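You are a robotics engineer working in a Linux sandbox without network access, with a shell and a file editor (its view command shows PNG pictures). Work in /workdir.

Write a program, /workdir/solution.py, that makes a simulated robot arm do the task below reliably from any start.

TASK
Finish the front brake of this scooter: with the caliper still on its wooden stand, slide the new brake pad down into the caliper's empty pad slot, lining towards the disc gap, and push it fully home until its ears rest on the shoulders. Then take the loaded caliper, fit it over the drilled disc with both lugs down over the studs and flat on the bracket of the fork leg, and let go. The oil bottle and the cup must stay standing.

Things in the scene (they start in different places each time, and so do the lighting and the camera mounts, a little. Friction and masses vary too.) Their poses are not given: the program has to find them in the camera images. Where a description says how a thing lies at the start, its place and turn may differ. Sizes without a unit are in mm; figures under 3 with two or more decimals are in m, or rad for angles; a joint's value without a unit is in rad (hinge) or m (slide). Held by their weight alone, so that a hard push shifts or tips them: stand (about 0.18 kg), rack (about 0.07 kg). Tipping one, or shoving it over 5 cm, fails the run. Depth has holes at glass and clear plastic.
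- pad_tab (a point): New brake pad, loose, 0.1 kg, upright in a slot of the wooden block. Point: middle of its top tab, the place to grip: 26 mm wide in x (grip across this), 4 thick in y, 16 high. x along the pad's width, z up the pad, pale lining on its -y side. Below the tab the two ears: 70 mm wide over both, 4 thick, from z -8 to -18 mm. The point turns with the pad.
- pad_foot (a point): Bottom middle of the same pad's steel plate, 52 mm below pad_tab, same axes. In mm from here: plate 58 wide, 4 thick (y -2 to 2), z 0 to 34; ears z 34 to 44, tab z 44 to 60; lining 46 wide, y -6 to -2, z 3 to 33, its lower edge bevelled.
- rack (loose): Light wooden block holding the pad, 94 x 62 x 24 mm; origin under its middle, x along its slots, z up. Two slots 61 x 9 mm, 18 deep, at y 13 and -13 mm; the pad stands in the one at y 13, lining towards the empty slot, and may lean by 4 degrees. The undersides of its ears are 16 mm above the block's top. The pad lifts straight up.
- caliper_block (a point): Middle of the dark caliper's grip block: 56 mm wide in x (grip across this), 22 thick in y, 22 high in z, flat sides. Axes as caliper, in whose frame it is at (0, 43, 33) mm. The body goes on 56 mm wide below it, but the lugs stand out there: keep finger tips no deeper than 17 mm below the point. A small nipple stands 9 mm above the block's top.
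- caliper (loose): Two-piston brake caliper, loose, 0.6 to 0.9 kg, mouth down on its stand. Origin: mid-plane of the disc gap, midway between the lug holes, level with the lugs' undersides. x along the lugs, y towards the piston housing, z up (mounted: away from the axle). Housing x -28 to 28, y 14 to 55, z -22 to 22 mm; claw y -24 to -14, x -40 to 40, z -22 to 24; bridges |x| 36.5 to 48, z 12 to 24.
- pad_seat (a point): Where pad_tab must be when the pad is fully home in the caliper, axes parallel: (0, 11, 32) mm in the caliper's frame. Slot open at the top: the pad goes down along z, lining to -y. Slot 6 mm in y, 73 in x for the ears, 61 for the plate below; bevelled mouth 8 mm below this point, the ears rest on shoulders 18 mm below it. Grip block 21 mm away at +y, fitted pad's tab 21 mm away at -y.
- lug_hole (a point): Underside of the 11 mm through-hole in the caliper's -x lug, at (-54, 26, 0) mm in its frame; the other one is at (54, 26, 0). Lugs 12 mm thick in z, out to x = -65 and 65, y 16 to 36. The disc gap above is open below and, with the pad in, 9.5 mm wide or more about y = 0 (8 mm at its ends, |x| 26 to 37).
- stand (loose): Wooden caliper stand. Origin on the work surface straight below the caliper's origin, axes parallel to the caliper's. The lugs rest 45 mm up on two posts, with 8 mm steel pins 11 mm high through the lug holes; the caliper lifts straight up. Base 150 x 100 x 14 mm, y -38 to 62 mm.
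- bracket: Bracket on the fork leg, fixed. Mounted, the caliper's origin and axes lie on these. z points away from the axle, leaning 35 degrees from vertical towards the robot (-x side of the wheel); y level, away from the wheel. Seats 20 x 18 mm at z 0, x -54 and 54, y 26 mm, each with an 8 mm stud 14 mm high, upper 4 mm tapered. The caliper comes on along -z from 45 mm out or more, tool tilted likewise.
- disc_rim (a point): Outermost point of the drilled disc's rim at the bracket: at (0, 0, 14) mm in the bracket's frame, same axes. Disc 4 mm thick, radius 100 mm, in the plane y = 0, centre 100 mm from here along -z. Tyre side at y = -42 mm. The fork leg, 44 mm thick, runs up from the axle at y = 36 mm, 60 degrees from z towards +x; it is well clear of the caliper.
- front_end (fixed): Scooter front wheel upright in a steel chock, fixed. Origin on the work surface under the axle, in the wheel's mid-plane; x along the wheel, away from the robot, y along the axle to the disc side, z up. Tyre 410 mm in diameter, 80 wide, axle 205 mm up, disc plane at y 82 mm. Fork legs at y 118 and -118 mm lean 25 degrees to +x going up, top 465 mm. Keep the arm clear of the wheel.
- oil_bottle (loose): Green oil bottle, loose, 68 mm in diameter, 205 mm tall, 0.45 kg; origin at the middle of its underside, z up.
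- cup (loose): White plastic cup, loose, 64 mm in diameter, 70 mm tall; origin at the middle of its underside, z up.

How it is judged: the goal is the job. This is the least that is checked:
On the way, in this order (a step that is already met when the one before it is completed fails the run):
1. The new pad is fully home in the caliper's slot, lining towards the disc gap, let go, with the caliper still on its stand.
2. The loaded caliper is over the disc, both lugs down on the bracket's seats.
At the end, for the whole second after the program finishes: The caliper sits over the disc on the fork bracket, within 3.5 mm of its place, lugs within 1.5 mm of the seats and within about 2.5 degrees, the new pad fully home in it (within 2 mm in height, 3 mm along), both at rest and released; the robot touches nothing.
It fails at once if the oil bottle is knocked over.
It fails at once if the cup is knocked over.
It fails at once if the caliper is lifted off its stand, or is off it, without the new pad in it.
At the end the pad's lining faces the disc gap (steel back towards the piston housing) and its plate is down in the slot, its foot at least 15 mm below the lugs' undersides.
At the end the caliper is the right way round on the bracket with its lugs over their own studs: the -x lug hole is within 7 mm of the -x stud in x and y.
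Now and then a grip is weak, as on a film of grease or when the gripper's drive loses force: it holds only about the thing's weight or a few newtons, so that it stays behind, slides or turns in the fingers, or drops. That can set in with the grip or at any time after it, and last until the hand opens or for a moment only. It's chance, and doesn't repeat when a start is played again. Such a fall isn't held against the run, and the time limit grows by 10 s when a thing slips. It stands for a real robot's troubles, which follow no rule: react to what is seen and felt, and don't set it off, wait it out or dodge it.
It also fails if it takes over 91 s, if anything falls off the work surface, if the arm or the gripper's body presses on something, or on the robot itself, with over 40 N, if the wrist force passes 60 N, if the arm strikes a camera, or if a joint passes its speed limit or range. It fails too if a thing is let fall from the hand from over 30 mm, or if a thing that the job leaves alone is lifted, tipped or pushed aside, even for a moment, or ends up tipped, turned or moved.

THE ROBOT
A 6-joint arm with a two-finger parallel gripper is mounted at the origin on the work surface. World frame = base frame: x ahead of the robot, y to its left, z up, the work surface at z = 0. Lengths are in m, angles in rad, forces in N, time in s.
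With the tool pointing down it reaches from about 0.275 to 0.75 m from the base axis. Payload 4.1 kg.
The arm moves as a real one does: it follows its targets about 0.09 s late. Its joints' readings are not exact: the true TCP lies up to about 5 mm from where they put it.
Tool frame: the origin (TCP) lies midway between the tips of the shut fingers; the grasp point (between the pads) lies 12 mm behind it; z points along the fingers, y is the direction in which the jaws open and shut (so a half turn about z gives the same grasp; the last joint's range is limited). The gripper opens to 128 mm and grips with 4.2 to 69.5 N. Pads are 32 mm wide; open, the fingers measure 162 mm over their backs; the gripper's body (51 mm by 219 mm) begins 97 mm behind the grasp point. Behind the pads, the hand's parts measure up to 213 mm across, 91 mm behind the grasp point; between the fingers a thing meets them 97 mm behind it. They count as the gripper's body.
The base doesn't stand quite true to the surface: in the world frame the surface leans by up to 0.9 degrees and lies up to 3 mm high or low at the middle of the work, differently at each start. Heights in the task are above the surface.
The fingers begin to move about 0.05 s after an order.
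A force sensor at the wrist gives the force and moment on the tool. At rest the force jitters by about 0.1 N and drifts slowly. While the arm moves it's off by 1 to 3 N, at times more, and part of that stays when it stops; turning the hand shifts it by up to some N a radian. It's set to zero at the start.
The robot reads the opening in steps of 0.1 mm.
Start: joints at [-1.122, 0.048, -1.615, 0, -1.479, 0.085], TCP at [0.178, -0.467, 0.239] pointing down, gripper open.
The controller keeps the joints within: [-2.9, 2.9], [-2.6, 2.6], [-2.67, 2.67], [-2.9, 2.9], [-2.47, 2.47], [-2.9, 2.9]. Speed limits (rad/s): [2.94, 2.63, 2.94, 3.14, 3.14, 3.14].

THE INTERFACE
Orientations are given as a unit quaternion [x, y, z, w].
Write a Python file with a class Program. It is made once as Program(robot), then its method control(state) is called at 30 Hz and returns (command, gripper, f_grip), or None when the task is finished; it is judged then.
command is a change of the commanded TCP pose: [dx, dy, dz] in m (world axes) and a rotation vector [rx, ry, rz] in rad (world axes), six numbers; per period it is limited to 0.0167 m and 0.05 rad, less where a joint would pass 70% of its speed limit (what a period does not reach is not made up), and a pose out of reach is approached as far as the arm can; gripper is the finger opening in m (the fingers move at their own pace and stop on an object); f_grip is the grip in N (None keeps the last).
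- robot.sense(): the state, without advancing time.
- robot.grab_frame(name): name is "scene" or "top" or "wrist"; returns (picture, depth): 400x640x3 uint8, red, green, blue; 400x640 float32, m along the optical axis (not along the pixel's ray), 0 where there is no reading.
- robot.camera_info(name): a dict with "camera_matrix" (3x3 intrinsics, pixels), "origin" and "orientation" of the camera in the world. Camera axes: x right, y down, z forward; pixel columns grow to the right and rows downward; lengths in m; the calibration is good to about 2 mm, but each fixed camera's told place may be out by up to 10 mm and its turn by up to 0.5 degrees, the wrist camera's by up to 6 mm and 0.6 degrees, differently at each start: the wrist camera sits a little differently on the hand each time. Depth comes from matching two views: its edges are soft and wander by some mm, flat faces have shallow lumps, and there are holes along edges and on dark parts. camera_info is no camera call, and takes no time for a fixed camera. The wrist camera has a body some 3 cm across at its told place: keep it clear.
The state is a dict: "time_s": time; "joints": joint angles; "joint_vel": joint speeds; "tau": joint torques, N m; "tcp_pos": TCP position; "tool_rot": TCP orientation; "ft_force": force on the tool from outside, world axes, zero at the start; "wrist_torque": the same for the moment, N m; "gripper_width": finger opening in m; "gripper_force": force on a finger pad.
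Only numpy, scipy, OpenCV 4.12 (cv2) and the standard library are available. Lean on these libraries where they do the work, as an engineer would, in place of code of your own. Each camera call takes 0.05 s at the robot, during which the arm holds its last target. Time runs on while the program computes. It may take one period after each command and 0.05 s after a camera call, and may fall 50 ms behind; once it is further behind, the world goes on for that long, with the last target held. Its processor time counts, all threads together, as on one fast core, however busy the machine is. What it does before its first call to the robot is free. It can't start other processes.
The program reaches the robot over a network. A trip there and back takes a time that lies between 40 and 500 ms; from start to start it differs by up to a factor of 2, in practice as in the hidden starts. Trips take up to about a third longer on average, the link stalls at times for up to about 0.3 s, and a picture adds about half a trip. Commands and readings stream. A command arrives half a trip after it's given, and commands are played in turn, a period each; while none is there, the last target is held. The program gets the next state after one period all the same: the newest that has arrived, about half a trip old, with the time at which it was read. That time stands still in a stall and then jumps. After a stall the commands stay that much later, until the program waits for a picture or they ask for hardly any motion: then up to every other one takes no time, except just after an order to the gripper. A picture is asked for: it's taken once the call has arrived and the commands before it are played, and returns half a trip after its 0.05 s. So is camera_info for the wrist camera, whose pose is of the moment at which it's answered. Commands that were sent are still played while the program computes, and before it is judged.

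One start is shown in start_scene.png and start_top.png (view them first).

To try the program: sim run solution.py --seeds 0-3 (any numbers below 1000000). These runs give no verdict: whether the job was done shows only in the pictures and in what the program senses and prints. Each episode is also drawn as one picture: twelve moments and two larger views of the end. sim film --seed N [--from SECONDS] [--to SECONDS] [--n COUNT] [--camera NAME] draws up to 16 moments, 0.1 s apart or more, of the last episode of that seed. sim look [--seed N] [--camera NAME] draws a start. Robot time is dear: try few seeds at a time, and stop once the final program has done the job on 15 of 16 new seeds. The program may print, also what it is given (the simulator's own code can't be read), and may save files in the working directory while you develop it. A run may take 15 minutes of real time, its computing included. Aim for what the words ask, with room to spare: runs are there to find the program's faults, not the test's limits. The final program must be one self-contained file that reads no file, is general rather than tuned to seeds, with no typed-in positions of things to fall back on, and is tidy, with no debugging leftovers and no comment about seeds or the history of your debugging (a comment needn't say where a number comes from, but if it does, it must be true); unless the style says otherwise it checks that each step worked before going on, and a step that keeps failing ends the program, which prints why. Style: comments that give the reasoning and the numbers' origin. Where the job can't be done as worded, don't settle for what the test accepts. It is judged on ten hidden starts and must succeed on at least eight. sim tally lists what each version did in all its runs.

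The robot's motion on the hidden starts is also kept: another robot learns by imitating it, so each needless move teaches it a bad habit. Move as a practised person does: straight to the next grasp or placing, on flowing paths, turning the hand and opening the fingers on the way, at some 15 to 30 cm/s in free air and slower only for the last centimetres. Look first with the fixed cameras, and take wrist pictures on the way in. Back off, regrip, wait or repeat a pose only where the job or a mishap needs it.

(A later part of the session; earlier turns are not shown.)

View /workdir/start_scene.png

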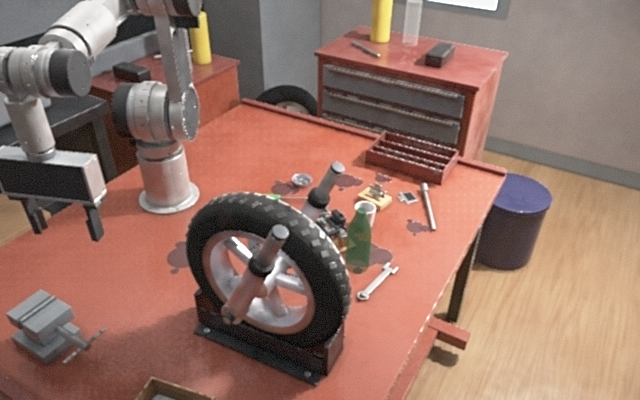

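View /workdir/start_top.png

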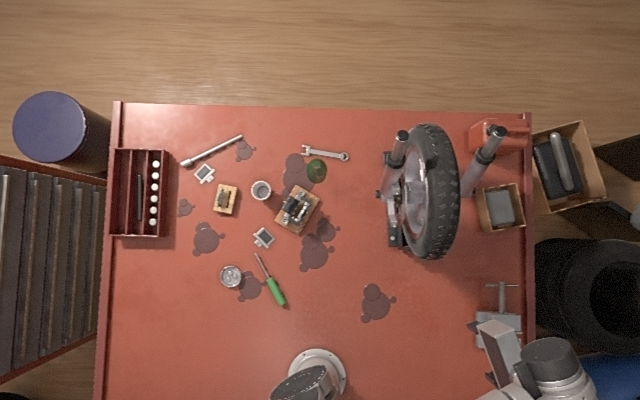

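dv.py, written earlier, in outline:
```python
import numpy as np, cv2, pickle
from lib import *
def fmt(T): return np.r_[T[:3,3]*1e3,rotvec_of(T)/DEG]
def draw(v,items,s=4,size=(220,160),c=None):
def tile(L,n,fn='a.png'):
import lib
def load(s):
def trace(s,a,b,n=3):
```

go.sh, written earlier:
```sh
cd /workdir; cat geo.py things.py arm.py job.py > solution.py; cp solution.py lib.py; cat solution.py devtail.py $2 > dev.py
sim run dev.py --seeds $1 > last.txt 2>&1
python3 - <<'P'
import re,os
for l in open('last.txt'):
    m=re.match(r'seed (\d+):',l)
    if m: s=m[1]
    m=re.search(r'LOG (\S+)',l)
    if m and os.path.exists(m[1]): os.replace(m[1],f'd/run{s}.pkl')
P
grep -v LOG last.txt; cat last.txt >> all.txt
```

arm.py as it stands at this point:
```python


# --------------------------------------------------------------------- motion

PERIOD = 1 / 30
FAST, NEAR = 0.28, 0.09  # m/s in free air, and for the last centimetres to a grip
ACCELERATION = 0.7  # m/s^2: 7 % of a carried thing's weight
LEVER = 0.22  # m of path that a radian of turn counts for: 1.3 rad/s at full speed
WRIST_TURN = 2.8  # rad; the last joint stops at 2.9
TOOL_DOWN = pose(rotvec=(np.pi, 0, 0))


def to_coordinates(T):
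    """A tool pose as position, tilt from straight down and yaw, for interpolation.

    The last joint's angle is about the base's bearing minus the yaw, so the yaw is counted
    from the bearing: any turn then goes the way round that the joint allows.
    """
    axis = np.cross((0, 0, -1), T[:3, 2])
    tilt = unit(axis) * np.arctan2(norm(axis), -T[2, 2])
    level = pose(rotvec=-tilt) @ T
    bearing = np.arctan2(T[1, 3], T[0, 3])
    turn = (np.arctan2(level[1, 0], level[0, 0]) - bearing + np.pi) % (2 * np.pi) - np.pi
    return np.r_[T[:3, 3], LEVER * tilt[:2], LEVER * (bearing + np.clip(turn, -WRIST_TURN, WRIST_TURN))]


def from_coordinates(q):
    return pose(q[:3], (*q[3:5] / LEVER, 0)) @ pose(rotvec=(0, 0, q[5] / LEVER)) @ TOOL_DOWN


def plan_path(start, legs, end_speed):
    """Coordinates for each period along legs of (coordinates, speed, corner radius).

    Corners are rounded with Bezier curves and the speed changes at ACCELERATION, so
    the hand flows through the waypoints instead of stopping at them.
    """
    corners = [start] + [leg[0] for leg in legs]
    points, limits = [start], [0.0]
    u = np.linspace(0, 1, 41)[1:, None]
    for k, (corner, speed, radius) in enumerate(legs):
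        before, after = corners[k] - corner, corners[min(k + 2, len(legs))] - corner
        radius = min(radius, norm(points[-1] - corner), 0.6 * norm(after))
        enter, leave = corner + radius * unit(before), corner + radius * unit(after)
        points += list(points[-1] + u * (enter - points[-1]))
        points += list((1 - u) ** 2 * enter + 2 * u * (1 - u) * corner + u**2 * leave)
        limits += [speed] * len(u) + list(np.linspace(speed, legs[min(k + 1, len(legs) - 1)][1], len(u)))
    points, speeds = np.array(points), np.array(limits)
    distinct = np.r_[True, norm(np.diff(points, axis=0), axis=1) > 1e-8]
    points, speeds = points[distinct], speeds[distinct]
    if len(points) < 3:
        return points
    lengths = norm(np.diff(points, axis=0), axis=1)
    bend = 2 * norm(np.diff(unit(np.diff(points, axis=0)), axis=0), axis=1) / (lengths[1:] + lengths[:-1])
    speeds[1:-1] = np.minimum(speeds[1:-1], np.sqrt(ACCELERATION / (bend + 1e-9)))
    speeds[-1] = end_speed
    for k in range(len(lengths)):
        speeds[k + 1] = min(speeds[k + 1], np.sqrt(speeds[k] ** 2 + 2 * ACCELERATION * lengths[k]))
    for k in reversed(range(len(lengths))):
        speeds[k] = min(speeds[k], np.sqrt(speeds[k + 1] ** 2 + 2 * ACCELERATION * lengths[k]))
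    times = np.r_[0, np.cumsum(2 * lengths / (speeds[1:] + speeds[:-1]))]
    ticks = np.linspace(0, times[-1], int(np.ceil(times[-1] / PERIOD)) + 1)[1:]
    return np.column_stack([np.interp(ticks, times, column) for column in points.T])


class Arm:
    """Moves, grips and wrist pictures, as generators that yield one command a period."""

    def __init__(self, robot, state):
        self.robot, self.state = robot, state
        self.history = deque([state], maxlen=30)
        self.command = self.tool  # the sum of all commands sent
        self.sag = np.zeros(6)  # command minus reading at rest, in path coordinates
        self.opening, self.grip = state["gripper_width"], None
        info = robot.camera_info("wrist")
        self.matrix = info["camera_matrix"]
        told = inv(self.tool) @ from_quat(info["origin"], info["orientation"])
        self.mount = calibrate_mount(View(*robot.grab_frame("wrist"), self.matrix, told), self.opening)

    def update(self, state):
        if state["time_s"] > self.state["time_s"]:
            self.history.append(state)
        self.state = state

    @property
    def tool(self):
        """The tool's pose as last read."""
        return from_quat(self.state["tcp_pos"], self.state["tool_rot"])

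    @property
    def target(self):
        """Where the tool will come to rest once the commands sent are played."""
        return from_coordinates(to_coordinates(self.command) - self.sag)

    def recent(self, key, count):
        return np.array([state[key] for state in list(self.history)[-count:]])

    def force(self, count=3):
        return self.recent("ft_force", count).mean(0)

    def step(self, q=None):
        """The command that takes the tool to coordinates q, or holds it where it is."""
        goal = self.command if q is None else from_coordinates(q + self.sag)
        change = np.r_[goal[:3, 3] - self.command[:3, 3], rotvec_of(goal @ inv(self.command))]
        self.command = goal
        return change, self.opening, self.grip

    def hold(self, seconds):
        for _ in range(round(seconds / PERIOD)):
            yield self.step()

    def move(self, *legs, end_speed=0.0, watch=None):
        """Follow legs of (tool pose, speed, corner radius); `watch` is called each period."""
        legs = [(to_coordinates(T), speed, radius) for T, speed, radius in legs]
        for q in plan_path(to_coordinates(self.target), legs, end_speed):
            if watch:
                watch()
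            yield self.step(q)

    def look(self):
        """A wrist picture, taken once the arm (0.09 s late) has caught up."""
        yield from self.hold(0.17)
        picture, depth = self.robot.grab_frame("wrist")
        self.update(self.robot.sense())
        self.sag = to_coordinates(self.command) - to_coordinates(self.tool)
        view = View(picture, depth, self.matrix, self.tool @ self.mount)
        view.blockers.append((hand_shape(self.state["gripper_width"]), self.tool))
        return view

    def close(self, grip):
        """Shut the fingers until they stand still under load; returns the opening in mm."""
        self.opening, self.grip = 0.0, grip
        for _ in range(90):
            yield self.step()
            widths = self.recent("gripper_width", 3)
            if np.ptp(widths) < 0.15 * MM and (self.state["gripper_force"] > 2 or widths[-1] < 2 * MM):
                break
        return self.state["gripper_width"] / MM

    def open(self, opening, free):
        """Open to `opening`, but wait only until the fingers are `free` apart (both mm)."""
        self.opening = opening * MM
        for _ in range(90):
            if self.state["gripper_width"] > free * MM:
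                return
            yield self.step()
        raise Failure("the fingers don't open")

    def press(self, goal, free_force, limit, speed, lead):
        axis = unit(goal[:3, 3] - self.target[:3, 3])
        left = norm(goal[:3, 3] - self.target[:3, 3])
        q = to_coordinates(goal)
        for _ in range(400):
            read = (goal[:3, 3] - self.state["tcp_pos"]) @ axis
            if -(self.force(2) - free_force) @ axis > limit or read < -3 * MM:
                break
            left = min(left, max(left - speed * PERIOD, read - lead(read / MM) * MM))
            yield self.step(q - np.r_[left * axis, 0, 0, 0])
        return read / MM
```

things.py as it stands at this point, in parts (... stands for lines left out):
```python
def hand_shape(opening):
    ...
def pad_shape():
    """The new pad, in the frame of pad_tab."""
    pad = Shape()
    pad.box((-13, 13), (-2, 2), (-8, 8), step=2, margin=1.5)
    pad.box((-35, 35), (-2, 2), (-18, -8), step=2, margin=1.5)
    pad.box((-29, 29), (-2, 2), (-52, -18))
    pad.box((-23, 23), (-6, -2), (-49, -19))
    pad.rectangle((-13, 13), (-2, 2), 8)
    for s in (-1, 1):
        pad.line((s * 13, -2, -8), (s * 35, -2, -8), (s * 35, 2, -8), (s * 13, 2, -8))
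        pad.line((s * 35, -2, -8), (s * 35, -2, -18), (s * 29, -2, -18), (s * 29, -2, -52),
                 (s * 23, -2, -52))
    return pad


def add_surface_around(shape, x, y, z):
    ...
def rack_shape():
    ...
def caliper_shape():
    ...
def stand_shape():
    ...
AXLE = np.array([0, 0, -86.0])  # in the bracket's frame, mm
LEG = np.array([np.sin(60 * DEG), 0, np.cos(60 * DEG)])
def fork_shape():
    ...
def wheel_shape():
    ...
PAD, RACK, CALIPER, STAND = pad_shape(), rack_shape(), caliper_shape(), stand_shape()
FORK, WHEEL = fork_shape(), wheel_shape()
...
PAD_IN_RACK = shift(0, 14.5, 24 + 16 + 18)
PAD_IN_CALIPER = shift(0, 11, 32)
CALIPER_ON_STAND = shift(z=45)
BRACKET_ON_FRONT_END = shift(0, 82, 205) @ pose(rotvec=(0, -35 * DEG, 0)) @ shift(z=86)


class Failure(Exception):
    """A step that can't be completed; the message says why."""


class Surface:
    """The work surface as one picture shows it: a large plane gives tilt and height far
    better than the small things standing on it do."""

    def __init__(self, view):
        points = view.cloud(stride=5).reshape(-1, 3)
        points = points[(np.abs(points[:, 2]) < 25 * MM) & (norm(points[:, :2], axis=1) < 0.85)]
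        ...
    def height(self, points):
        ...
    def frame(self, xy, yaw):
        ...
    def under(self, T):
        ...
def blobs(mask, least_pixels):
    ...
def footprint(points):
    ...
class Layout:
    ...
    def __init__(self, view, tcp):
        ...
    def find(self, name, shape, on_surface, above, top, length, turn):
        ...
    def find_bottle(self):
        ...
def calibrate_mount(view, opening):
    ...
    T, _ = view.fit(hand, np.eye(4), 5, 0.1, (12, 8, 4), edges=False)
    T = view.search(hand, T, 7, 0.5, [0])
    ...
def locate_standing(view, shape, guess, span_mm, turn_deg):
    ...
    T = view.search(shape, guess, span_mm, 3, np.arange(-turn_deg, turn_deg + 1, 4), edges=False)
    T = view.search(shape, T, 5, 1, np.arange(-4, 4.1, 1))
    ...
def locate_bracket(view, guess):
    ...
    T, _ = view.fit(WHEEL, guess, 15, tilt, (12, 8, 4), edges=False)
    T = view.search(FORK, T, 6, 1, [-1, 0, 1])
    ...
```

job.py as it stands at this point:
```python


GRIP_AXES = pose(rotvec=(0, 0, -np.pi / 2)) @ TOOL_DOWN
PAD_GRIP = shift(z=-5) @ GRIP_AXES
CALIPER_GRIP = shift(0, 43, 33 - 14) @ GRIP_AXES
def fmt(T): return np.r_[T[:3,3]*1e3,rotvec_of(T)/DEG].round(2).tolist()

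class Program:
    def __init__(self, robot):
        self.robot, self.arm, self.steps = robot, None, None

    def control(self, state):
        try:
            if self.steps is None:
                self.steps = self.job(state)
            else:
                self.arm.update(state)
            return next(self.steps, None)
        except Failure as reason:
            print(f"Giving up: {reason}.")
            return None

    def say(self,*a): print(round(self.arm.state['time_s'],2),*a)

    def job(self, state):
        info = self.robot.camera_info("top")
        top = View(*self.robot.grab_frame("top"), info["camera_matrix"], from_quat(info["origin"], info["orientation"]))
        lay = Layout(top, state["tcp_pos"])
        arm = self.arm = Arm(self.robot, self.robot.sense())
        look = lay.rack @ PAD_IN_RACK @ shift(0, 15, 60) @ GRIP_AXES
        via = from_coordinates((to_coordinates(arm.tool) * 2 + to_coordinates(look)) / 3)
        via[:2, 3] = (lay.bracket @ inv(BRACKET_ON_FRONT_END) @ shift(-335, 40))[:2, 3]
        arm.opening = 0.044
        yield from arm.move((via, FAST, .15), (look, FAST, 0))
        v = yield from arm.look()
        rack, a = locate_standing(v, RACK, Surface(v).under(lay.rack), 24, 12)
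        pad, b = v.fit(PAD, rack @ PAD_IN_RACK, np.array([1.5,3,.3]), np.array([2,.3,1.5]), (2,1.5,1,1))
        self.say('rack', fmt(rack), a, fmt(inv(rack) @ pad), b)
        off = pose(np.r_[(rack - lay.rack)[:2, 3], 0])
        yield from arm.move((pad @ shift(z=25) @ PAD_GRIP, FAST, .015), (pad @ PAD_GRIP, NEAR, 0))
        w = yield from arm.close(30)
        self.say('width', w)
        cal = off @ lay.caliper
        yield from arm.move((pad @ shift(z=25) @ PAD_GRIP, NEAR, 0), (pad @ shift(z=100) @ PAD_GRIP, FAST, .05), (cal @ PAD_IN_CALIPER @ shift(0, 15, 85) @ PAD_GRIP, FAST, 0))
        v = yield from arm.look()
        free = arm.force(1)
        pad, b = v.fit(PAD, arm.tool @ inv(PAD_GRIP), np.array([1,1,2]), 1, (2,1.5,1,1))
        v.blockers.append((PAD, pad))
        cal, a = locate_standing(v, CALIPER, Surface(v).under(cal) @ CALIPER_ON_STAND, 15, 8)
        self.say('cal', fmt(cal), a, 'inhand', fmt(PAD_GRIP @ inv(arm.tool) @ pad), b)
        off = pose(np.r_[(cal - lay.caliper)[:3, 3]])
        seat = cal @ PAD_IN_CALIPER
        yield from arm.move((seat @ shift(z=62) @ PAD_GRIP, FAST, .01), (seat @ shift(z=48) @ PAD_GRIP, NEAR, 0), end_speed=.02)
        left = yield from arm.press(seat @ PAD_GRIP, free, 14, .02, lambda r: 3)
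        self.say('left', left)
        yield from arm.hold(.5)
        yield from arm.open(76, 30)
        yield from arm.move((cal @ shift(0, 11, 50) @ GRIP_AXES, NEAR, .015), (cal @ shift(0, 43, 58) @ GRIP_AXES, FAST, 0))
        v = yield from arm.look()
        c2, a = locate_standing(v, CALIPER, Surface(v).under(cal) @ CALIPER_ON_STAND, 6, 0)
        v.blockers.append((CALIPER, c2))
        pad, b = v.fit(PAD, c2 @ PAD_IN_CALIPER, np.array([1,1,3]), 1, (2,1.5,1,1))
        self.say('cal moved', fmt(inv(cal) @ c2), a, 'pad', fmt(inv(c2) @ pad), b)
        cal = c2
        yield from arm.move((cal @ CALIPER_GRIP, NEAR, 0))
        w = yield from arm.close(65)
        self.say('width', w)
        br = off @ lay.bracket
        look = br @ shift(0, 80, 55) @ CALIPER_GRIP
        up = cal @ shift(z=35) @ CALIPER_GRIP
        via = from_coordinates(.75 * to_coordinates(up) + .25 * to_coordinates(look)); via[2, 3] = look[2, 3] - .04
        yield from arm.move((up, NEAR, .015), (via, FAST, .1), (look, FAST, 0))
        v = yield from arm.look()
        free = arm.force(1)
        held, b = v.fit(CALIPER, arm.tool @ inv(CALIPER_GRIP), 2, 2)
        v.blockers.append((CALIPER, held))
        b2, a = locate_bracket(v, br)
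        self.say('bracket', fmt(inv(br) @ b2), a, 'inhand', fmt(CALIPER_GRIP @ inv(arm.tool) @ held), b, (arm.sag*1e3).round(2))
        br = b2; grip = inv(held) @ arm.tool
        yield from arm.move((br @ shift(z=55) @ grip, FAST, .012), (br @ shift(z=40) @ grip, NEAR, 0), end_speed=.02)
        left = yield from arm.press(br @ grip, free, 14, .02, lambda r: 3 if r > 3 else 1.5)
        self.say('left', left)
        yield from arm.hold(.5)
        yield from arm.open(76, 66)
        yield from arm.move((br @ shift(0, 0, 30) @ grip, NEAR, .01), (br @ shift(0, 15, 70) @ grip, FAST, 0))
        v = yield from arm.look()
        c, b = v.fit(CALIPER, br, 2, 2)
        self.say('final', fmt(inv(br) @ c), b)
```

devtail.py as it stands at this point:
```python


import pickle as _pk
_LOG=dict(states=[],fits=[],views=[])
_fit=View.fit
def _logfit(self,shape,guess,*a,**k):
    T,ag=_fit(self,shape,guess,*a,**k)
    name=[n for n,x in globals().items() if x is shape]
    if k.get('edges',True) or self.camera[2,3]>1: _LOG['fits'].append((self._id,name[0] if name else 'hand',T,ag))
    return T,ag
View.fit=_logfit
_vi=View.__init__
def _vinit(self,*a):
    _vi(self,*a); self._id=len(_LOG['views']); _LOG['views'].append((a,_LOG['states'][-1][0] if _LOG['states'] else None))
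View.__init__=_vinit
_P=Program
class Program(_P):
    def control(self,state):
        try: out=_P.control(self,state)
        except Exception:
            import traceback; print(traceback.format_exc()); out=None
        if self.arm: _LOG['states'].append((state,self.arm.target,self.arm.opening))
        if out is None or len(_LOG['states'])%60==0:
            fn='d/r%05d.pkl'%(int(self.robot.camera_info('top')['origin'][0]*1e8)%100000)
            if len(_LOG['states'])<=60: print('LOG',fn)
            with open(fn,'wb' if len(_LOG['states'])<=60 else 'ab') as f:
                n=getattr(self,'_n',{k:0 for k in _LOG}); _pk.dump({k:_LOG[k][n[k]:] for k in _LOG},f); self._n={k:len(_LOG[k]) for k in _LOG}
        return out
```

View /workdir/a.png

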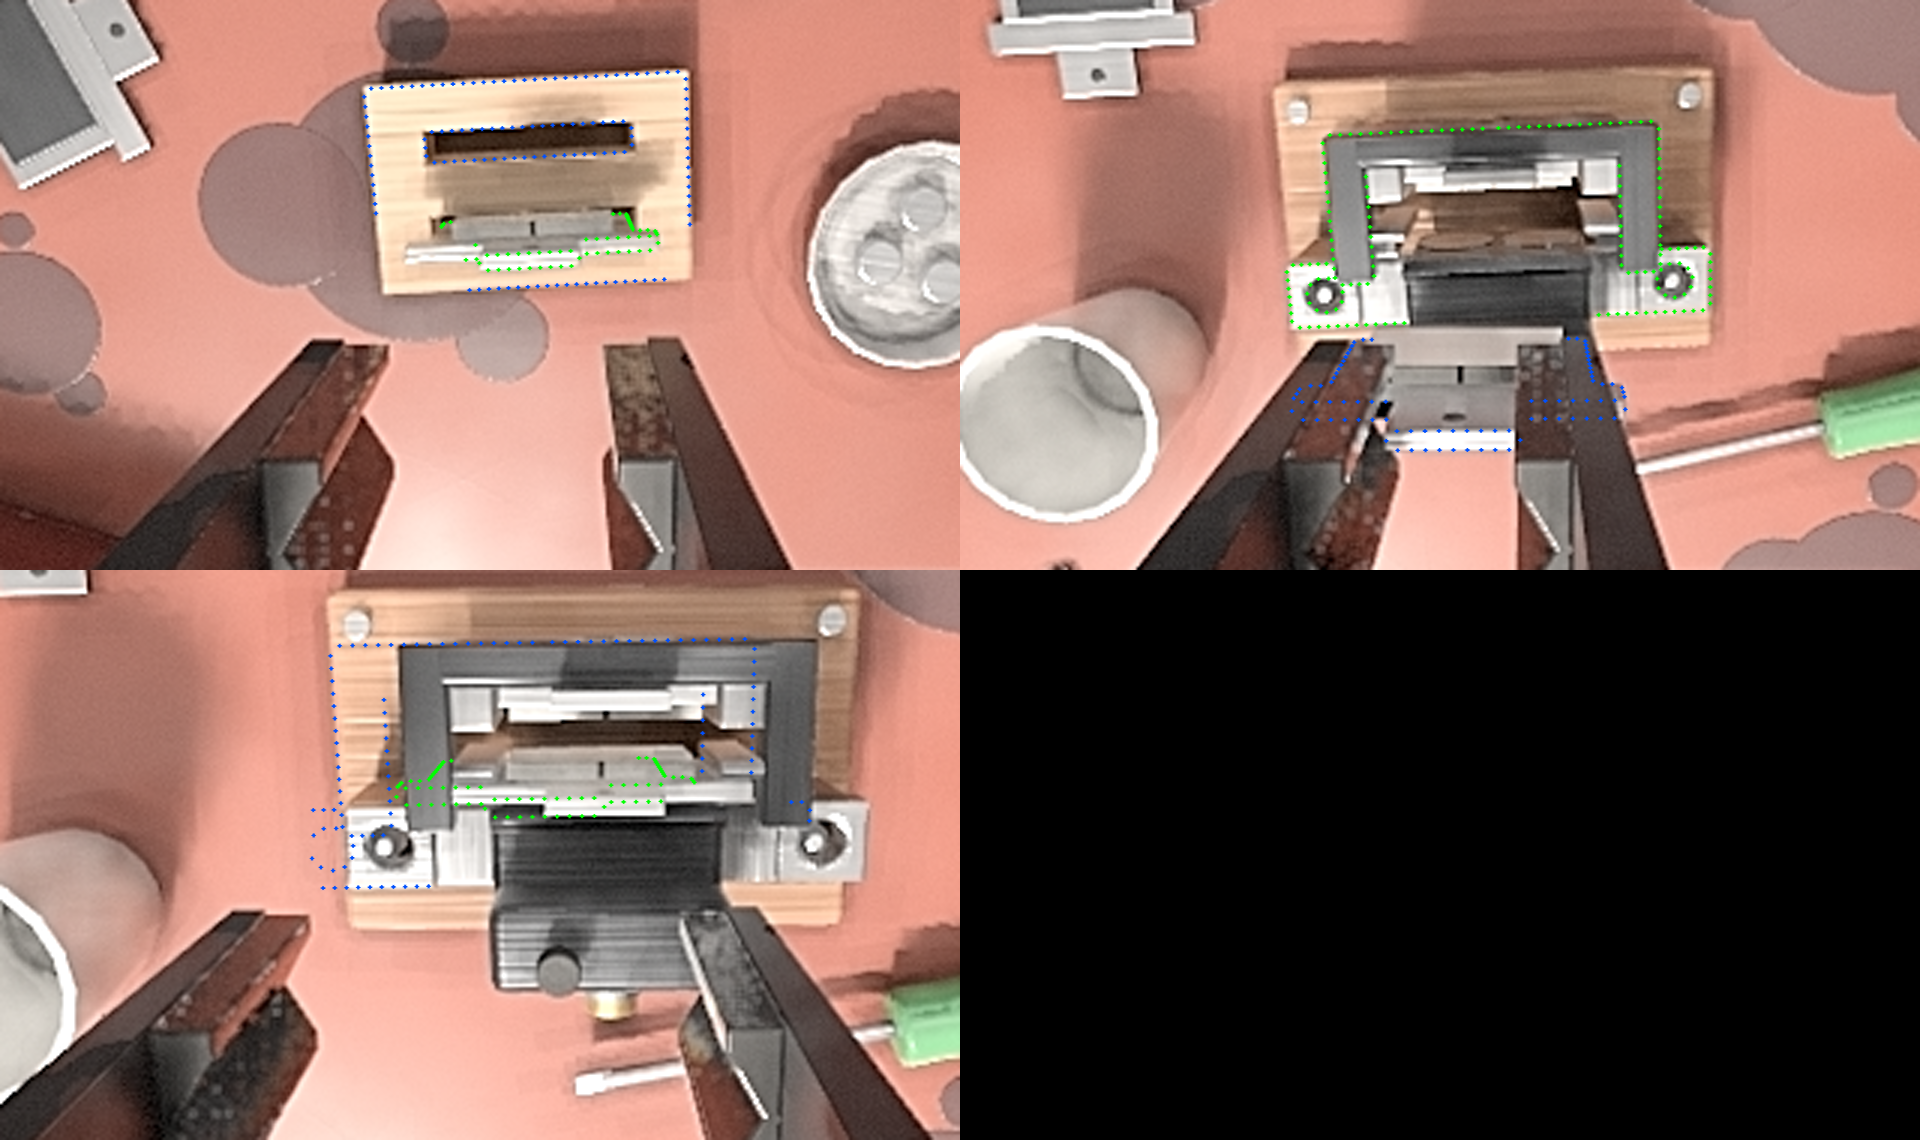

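```bash
cd /workdir; cat > t8.py <<'E'
from dv import *
from scipy import signal, optimize
L=load(0)['states']
t=np.array([s[0]['time_s'] for s in L]); y=np.array([s[0]['tcp_pos'] for s in L]); u=np.array([s[1][:3,3] for s in L])
for a,b in((5.95,7.1),(9.76,13)):
  k=np.where((t>a)&(t<b))[0]
  for ax in(1,2):
    tu=t[k[0]]+np.arange(len(k))/30; tt=np.arange(tu[0],tu[-1],.005)
    def f(p):
        w,z,n,d=p; uu=np.interp(tt-d,tu,u[k,ax]-y[k[0],ax],left=0)
        return (np.interp(t[k],tt,signal.lsim(([n,1],[1/w/w,2*z/w,1]),uu,tt-tt[0])[1])+y[k[0],ax]-y[k,ax])*1e3
    r=optimize.least_squares(f,[12,.4,.01,.3]); print(a,ax,r.x,r.fun.std())
E
python3 t8.py
```

```text
5.95 1 [15.99  0.91  0.16  0.47] 0.2653097437656647
5.95 2 [9.86 0.84 0.11 0.37] 0.5786687484363738
9.76 1 [ 9.88  0.45 -0.06  0.25] 0.2901578030281309
9.76 2 [12.19  0.53 -0.05  0.29] 0.4463373803066722
```

```bash
cd /workdir; python3 - <<'E'
s=open('arm.py').read()
s=s.replace('''ACCELERATION = 0.7  # m/s^2: 7 % of a carried thing's weight
''','')
s=s.replace('''def plan_path(''','''def acceleration(speed):
    """The arm strays about 1 mm from its path per 0.1 m/s^2 (measured). So it may change
    speed briskly only while it is fast and far from things, and eases into every stop."""
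    return min(0.04 + 3.5 * speed, 0.6)


def plan_path(''')
s=s.replace("the speed changes at ACCELERATION, so","the speed changes gradually, so")
s=s.replace("np.sqrt(ACCELERATION / (bend + 1e-9)))","np.sqrt(acceleration(NEAR) / (bend + 1e-9)))")
s=s.replace('''        speeds[k + 1] = min(speeds[k + 1], np.sqrt(speeds[k] ** 2 + 2 * ACCELERATION * lengths[k]))''','''        speeds[k + 1] = min(speeds[k + 1], reachable(speeds[k], 2 * lengths[k]))''')
s=s.replace('''        speeds[k] = min(speeds[k], np.sqrt(speeds[k + 1] ** 2 + 2 * ACCELERATION * lengths[k]))''','''        speeds[k] = min(speeds[k], reachable(speeds[k + 1], lengths[k]))''')
s=s.replace('''    for k in range(len(lengths)):
''','''    for k in range(len(lengths)):  # setting off may be twice as brisk as arriving
''')
s=s.replace('''def plan_path(''','''def reachable(speed, distance):
    return np.sqrt(speed**2 + 2 * acceleration(speed) * distance)


def plan_path(''')
s=s.replace("u = np.linspace(0, 1, 41)[1:, None]","u = np.sin(np.linspace(0, np.pi / 2, 61)[1:, None]) ** 2  # dense at the ends, where it is slow")
s=s.replace('''        self.opening, self.grip = state''','''        self.reaction = 0.7  # s from a touch until the arm answers; look() measures it
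        self.opening, self.grip = state''')
s=s.replace('''        yield from self.hold(0.17)
        picture, depth = self.robot.grab_frame("wrist")
        self.update(self.robot.sense())
''','''        yield from self.hold(0.17)
        asked = self.state["time_s"]
        picture, depth = self.robot.grab_frame("wrist")
        self.update(self.robot.sense())
        trip = (self.state["time_s"] - asked - 0.05) / 1.5  # a picture takes 1.5 trips and 0.05 s
        self.reaction = np.clip(trip + 0.15, 0.3, self.reaction)  # plus arm lag and force averaging
''')
a=s.index('    def move('); b=s.index('    def look(')
s=s[:a]+'''    def path(self, legs, end_speed=0.0):
        legs = [(to_coordinates(T), speed, radius * MM) for T, speed, radius in legs]
        return plan_path(to_coordinates(self.target), legs, end_speed)

    def move(self, *legs):
        """Follow legs of (tool pose, speed, corner radius in mm); brake if the load is lost."""
        path = self.path(legs)
        for k, q in enumerate(path):
            yield self.step(q)
            if self.lost_grip():
                for tick in k + np.cumsum(np.linspace(0.9, 0.1, 9)):
                    yield self.step(np.array([np.interp(tick, np.arange(len(path)), c) for c in path.T]))
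                raise Mishap("it slipped out of the fingers")

    def lost_grip(self):
        """The fingers close in on the place of a thing that has left them."""
        return self.held_width is not None and self.state["gripper_width"] < self.held_width - 4 * MM

'''+s[b:]
s=s.replace('''        self.opening, self.grip = state["gripper_width"], None''','''        self.opening, self.grip, self.held_width = state["gripper_width"], None, None''')
a=s.index('    def close(')
s=s[:a]+'''    def close(self, grip, width):
        """Shut the fingers with `grip` N on a thing that should be `width` mm wide."""
        self.opening, self.grip = 0.0, grip
        for _ in range(60):
            yield self.step()
            widths = self.recent("gripper_width", 3) / MM
            if np.ptp(widths) < 0.15 and widths[-1] < width + 3:
                break
        if abs(widths[-1] - width) > 3:
            raise Mishap(f"the fingers stopped at {widths[-1]:.1f} mm instead of {width}")
        self.held_width = self.state["gripper_width"]

    def open(self, opening):
        """Open to `opening` mm, but wait only until the fingers have begun to part."""
        parted = min(self.state["gripper_width"] + 2 * MM, (opening - 1) * MM)
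        self.opening, self.held_width = opening * MM, None
        for _ in range(90):
            if self.state["gripper_width"] > parted:
                return
            yield self.step()
        raise Failure("the fingers don't open")

    def insert(self, seat, grip, stages, push):
        """Lower a held thing along -z of `seat` until that pushes back with `push` N.

        `grip` is the tool's pose in the thing's frame, `stages` are (height in mm, speed down
        to it). The last 2 mm, and up to 5 beyond, are crept, so that the late reaction adds
        only about 12 N. The push is then taken off again, or the opening fingers would drag
        things along. Returns the height in mm at which the thing stopped.
        """
        free, up = self.force(1), seat[:3, 2]
        stages = [*stages, (-5, self.feeling_speed(12))]
        legs = [(seat @ shift(z=height) @ grip, speed, 0 if k else 12) for k, (height, speed) in enumerate(stages)]
        give = np.zeros(6)
        for q in self.path(legs):
            yield self.step(q + give)
            if self.lost_grip():
                raise Mishap("it slipped out of the fingers")
            force = self.force(2) - free
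            if force @ up > push or norm(force) > 2 * push:
                break
            # Give way to bevels and tapers; the sensor's own error in motion is up to 3 N.
            side = force - (force @ up) * up
            give[:3] += unit(side) * max(norm(side) - 3, 0) / STIFFNESS * PERIOD / (2 * self.reaction)
        stop = to_coordinates(self.tool)
        height = (inv(seat) @ self.tool @ inv(grip))[2, 3] / MM
        for q in np.linspace(to_coordinates(self.target), stop, 4)[1:]:
            yield self.step(q)
        return height

    def feeling_speed(self, extra_force):
        """The speed at which a touch grows by `extra_force` N before the arm stops."""
        return extra_force / STIFFNESS / self.reaction
'''
s=s.replace("WRIST_TURN =","STIFFNESS = 12 / MM  # N/m with which the arm presses on an obstacle (measured)\nWRIST_TURN =",1)
open('arm.py','w').write(s)
s=open('things.py').read()
s=s.replace('''class Surface:''','''class Mishap(Exception):
    """An attempt that went wrong in a way that another attempt may mend."""


class Surface:''')
s=s.replace('''                 (s * 23, -2, -52))
''','''                 (s * 23, -2, -52))
    pad.line((-23, -6, -19), (23, -6, -19), (23, -6, -47), (-23, -6, -47), (-23, -6, -19))
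''')
open('things.py','w').write(s)
E
cat > job.py <<'E'


GRIP_AXES = pose(rotvec=(0, 0, -np.pi / 2)) @ TOOL_DOWN
PAD_GRIP = shift(z=-4) @ GRIP_AXES
CALIPER_GRIP = shift(0, 43, 33 - 15) @ GRIP_AXES
def fmt(T): return np.r_[T[:3,3]*1e3,rotvec_of(T)/DEG].round(1).tolist()

class Program:
    def __init__(self, robot):
        self.robot, self.arm, self.steps = robot, None, None

    def control(self, state):
        try:
            if self.steps is None:
                self.steps = self.job(state)
            else:
                self.arm.update(state)
            return next(self.steps, None)
        except Failure as reason:
            print(f"Giving up: {reason}.")
            return None

    def say(self,*a): print(round(self.arm.state['time_s'],2),*[round(x,2) if isinstance(x,float) else x for x in a])

    def job(self, state):
        try: yield from self.job2(state)
        except Mishap as e:
            self.say('MISHAP', e)
            yield from self.arm.hold(1)
            yield from self.arm.look()

    def job2(self, state):
        info = self.robot.camera_info("top")
        top = View(*self.robot.grab_frame("top"), info["camera_matrix"], from_quat(info["origin"], info["orientation"]))
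        lay = Layout(top, state["tcp_pos"])
        arm = self.arm = Arm(self.robot, self.robot.sense())
        look = lay.rack @ PAD_IN_RACK @ shift(0, 8, 60) @ GRIP_AXES
        via = from_coordinates((to_coordinates(arm.tool) * 2 + to_coordinates(look)) / 3)
        via[:2, 3] = (lay.bracket @ inv(BRACKET_ON_FRONT_END) @ shift(-335, 40))[:2, 3]
        arm.opening = 0.044
        yield from arm.move((via, FAST, 150), (look, FAST, 0))
        v = yield from arm.look()
        rack, a = locate_standing(v, RACK, Surface(v).under(lay.rack), 24, 12)
        pad, b = v.fit(PAD, rack @ PAD_IN_RACK, np.array([1.5,3,.3]), np.array([2,.3,1.5]), (2,1.5,1,1))
        self.say('rack', fmt(rack), a, fmt(inv(rack) @ pad), b, (arm.sag*1e3).round(1))
        off = pose(np.r_[(rack - lay.rack)[:2, 3], 0])
        yield from arm.move((pad @ shift(z=30) @ PAD_GRIP, FAST, 15), (pad @ PAD_GRIP, NEAR, 0))
        yield from arm.close(30, 26)
        cal = off @ lay.caliper
        yield from arm.move((pad @ shift(z=22) @ PAD_GRIP, NEAR, 0), (pad @ shift(z=100) @ PAD_GRIP, FAST, 60), (cal @ PAD_IN_CALIPER @ shift(0, 8, 85) @ PAD_GRIP, FAST, 0))
        v = yield from arm.look()
        pad, b = v.fit(PAD, arm.tool @ inv(PAD_GRIP), np.array([.3,2,2]), np.array([3,.3,.3]), (3,2,1.5,1,1))
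        v.blockers.append((PAD, pad))
        cal, a = locate_standing(v, CALIPER, Surface(v).under(cal) @ CALIPER_ON_STAND, 18, 8)
        self.say('cal', fmt(cal), a, 'inhand', fmt(PAD_GRIP @ inv(arm.tool) @ pad), b, (arm.sag*1e3).round(1))
        off = pose(np.r_[(cal - lay.caliper)[:3, 3]])
        left = yield from arm.insert(cal @ PAD_IN_CALIPER, inv(pad) @ arm.tool, [(62, FAST), (45.5, NEAR), (38, arm.feeling_speed(40)), (2, .04)], 7)
        self.say('left', left, arm.reaction)
        yield from arm.open(76)
        yield from arm.move((cal @ shift(0, 11, 52) @ GRIP_AXES, NEAR, 15), (cal @ shift(0, 43, 58) @ GRIP_AXES, FAST, 0))
        v = yield from arm.look()
        c2, a = locate_standing(v, CALIPER, Surface(v).under(cal) @ CALIPER_ON_STAND, 18, 4)
        v.blockers.append((CALIPER, c2))
        pad, b = v.fit(PAD, c2 @ PAD_IN_CALIPER, np.array([1,1,3]), 1, (2,1.5,1,1))
        self.say('cal moved', fmt(inv(cal) @ c2), a, 'pad', fmt(inv(c2) @ pad), b)
        cal = c2
        yield from arm.move((cal @ CALIPER_GRIP, NEAR, 0))
        yield from arm.close(65, 56)
        br = off @ lay.bracket
        look = br @ shift(0, 80, 55) @ CALIPER_GRIP
        up = cal @ shift(z=35) @ CALIPER_GRIP
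        via = from_coordinates(.75 * to_coordinates(up) + .25 * to_coordinates(look)); via[2, 3] = look[2, 3] - .04
        yield from arm.move((up, NEAR, 15), (via, FAST, 100), (look, FAST, 0))
        v = yield from arm.look()
        held, b = v.fit(CALIPER, arm.tool @ inv(CALIPER_GRIP), 2, 2)
        v.blockers.append((CALIPER, held))
        b2, a = locate_bracket(v, br)
        self.say('bracket', fmt(inv(br) @ b2), a, 'inhand', fmt(CALIPER_GRIP @ inv(arm.tool) @ held), b, (arm.sag*1e3).round(1))
        br = b2; grip = inv(held) @ arm.tool
        left = yield from arm.insert(br, grip, [(55, FAST), (38, NEAR), (15.5, .03), (2, arm.feeling_speed(32))], 12)
        self.say('left', left)
        if left > 2.5: raise Mishap('jam')
        yield from arm.open(76)
        yield from arm.move((br @ shift(0, 0, 70) @ grip, FAST, 0))
        v = yield from arm.look()
        c, b = v.fit(CALIPER, br, 2, 2)
        self.say('final', fmt(inv(br) @ c), b)
E
sed -i "s/_LOG\['states'\]\[-1\]\[0\] if _LOG\['states'\] else None/_S[0].arm.state if _S[0].arm else None/; s/^_P=Program/_S=[None]; _P=Program/; s/^        try: out=_P/        _S[0]=self\n        try: out=_P/" devtail.py
time sh go.sh 0-2; python3 -c "
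from dv import *
show(0); show(1,'b.png')"
```

View /workdir/a.png

```text
seed 0: ran (35.14 s, 0.58 s of it while the program computed)
  peaks (forces smoothed over 0.04 s; joint_speed as a share of its limit): {'wrist_N': 24.19, 'joint_speed': 0.27}
  printed:
    6.65 rack [432.3, 376.5, 5.2, 0.5, -0.4, 22.9] 0.78 [-0.1, 13.7, 57.9, 1.5, -0.0, -0.2] 0.85 [-0.2  0.6 -0.9  0.3  0.2  0. ]
    11.86 cal [509.5, 146.2, 48.5, 0.4, -0.4, 27.9] 0.79 inhand [-0.0, -0.1, -0.6, -0.3, 0.0, 0.0] 0.64 [-0.1  0.4 -0.7  0.3  0.1 -0.1]
    17.0 left -0.79 0.44
    19.33 cal moved [-0.2, 0.6, 0.0, 0.0, 0.0, 0.1] 0.83 pad [0.9, 10.4, 31.5, 0.2, -0.4, -0.2] 0.73
    24.83 bracket [3.3, 1.7, 0.5, -0.1, -0.1, 0.8] 0.68 inhand [-0.0, 0.2, -0.3, 0.2, 0.3, -0.0] 0.85 [-0.2  0.3 -0.6  0.3 -0.   0. ]
    31.21 left -0.73
    33.69 final [-3.8, -0.1, -0.5, -0.2, 0.1, -0.4] 0.84
seed 1: ran (34.77 s, 0.63 s of it while the program computed)
  peaks (forces smoothed over 0.04 s; joint_speed as a share of its limit): {'wrist_N': 24.69, 'joint_speed': 0.3}
  printed:
    6.28 rack [577.4, 184.2, 0.6, -0.3, 0.5, -14.2] 0.92 [-0.0, 13.8, 57.9, 0.8, -0.0, 0.0] 0.67 [-0.2  0.6 -0.7  0.2 -0.   0. ]
    11.7 cal [522.1, -72.8, 47.0, -0.3, 0.5, -8.3] 0.88 inhand [0.0, -0.5, -1.0, 0.5, 0.0, 0.0] 0.86 [-0.2  0.3 -0.5  0.2 -0.1 -0.1]
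    17.06 left -1.33 0.44
    19.41 cal moved [0.1, 0.8, -0.3, 0.0, -0.0, 0.1] 0.77 pad [0.5, 10.4, 31.3, 0.4, -0.3, -0.1] 0.83
    24.39 bracket [-0.4, 4.6, 6.0, -0.4, -0.1, 1.1] 0.76 inhand [0.3, 0.0, -0.8, -0.3, -0.0, -0.0] 0.72 [-0.3  0.3 -0.5  0.2 -0.   0. ]
    30.88 left -1.01
    33.33 final [-2.6, -1.7, -0.7, 0.4, -0.0, 0.5] 0.86
seed 2: ran (36.83 s, 0.58 s of it while the program computed)
  peaks (forces smoothed over 0.04 s; joint_speed as a share of its limit): {'wrist_N': 31.72, 'joint_speed': 0.28}
  printed:
    6.93 rack [465.6, 293.9, 0.7, 0.6, -0.3, 11.8] 0.62 [-0.5, 13.6, 58.0, 1.2, 0.0, -0.2] 0.56 [-0.2  0.5 -0.7  0.2  0.1  0. ]
    12.43 cal [463.8, 106.2, 44.0, 0.6, -0.2, -8.7] 0.83 inhand [0.0, -0.1, 0.1, -0.5, 0.0, 0.0] 0.73 [-0.2  0.4 -0.5  0.2 -0.1 -0. ]
    17.82 left -0.07 0.53
    20.48 cal moved [-0.0, 0.2, -0.1, 0.0, 0.0, 0.3] 0.77 pad [0.6, 10.7, 31.8, 0.5, -0.2, -0.7] 0.76
    25.93 bracket [2.0, -2.2, -1.2, -0.8, 0.0, 0.7] 0.7 inhand [0.1, 0.3, 0.2, 0.5, -0.1, 0.0] 0.88 [-0.2  0.4 -0.5  0.2 -0.1  0.1]
    32.64 left 0.28
    35.29 final [-3.7, -0.4, 0.2, 0.3, 0.2, -0.3] 0.9
seed 0 drawn, picture: /workdir/pics/film_11_0.png
seed 1 drawn, picture: /workdir/pics/film_11_1.png
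seed 2 drawn, picture: /workdir/pics/film_11_2.png
3 run

real	0m46.816s
user	0m0.080s
sys	0m0.007s
```

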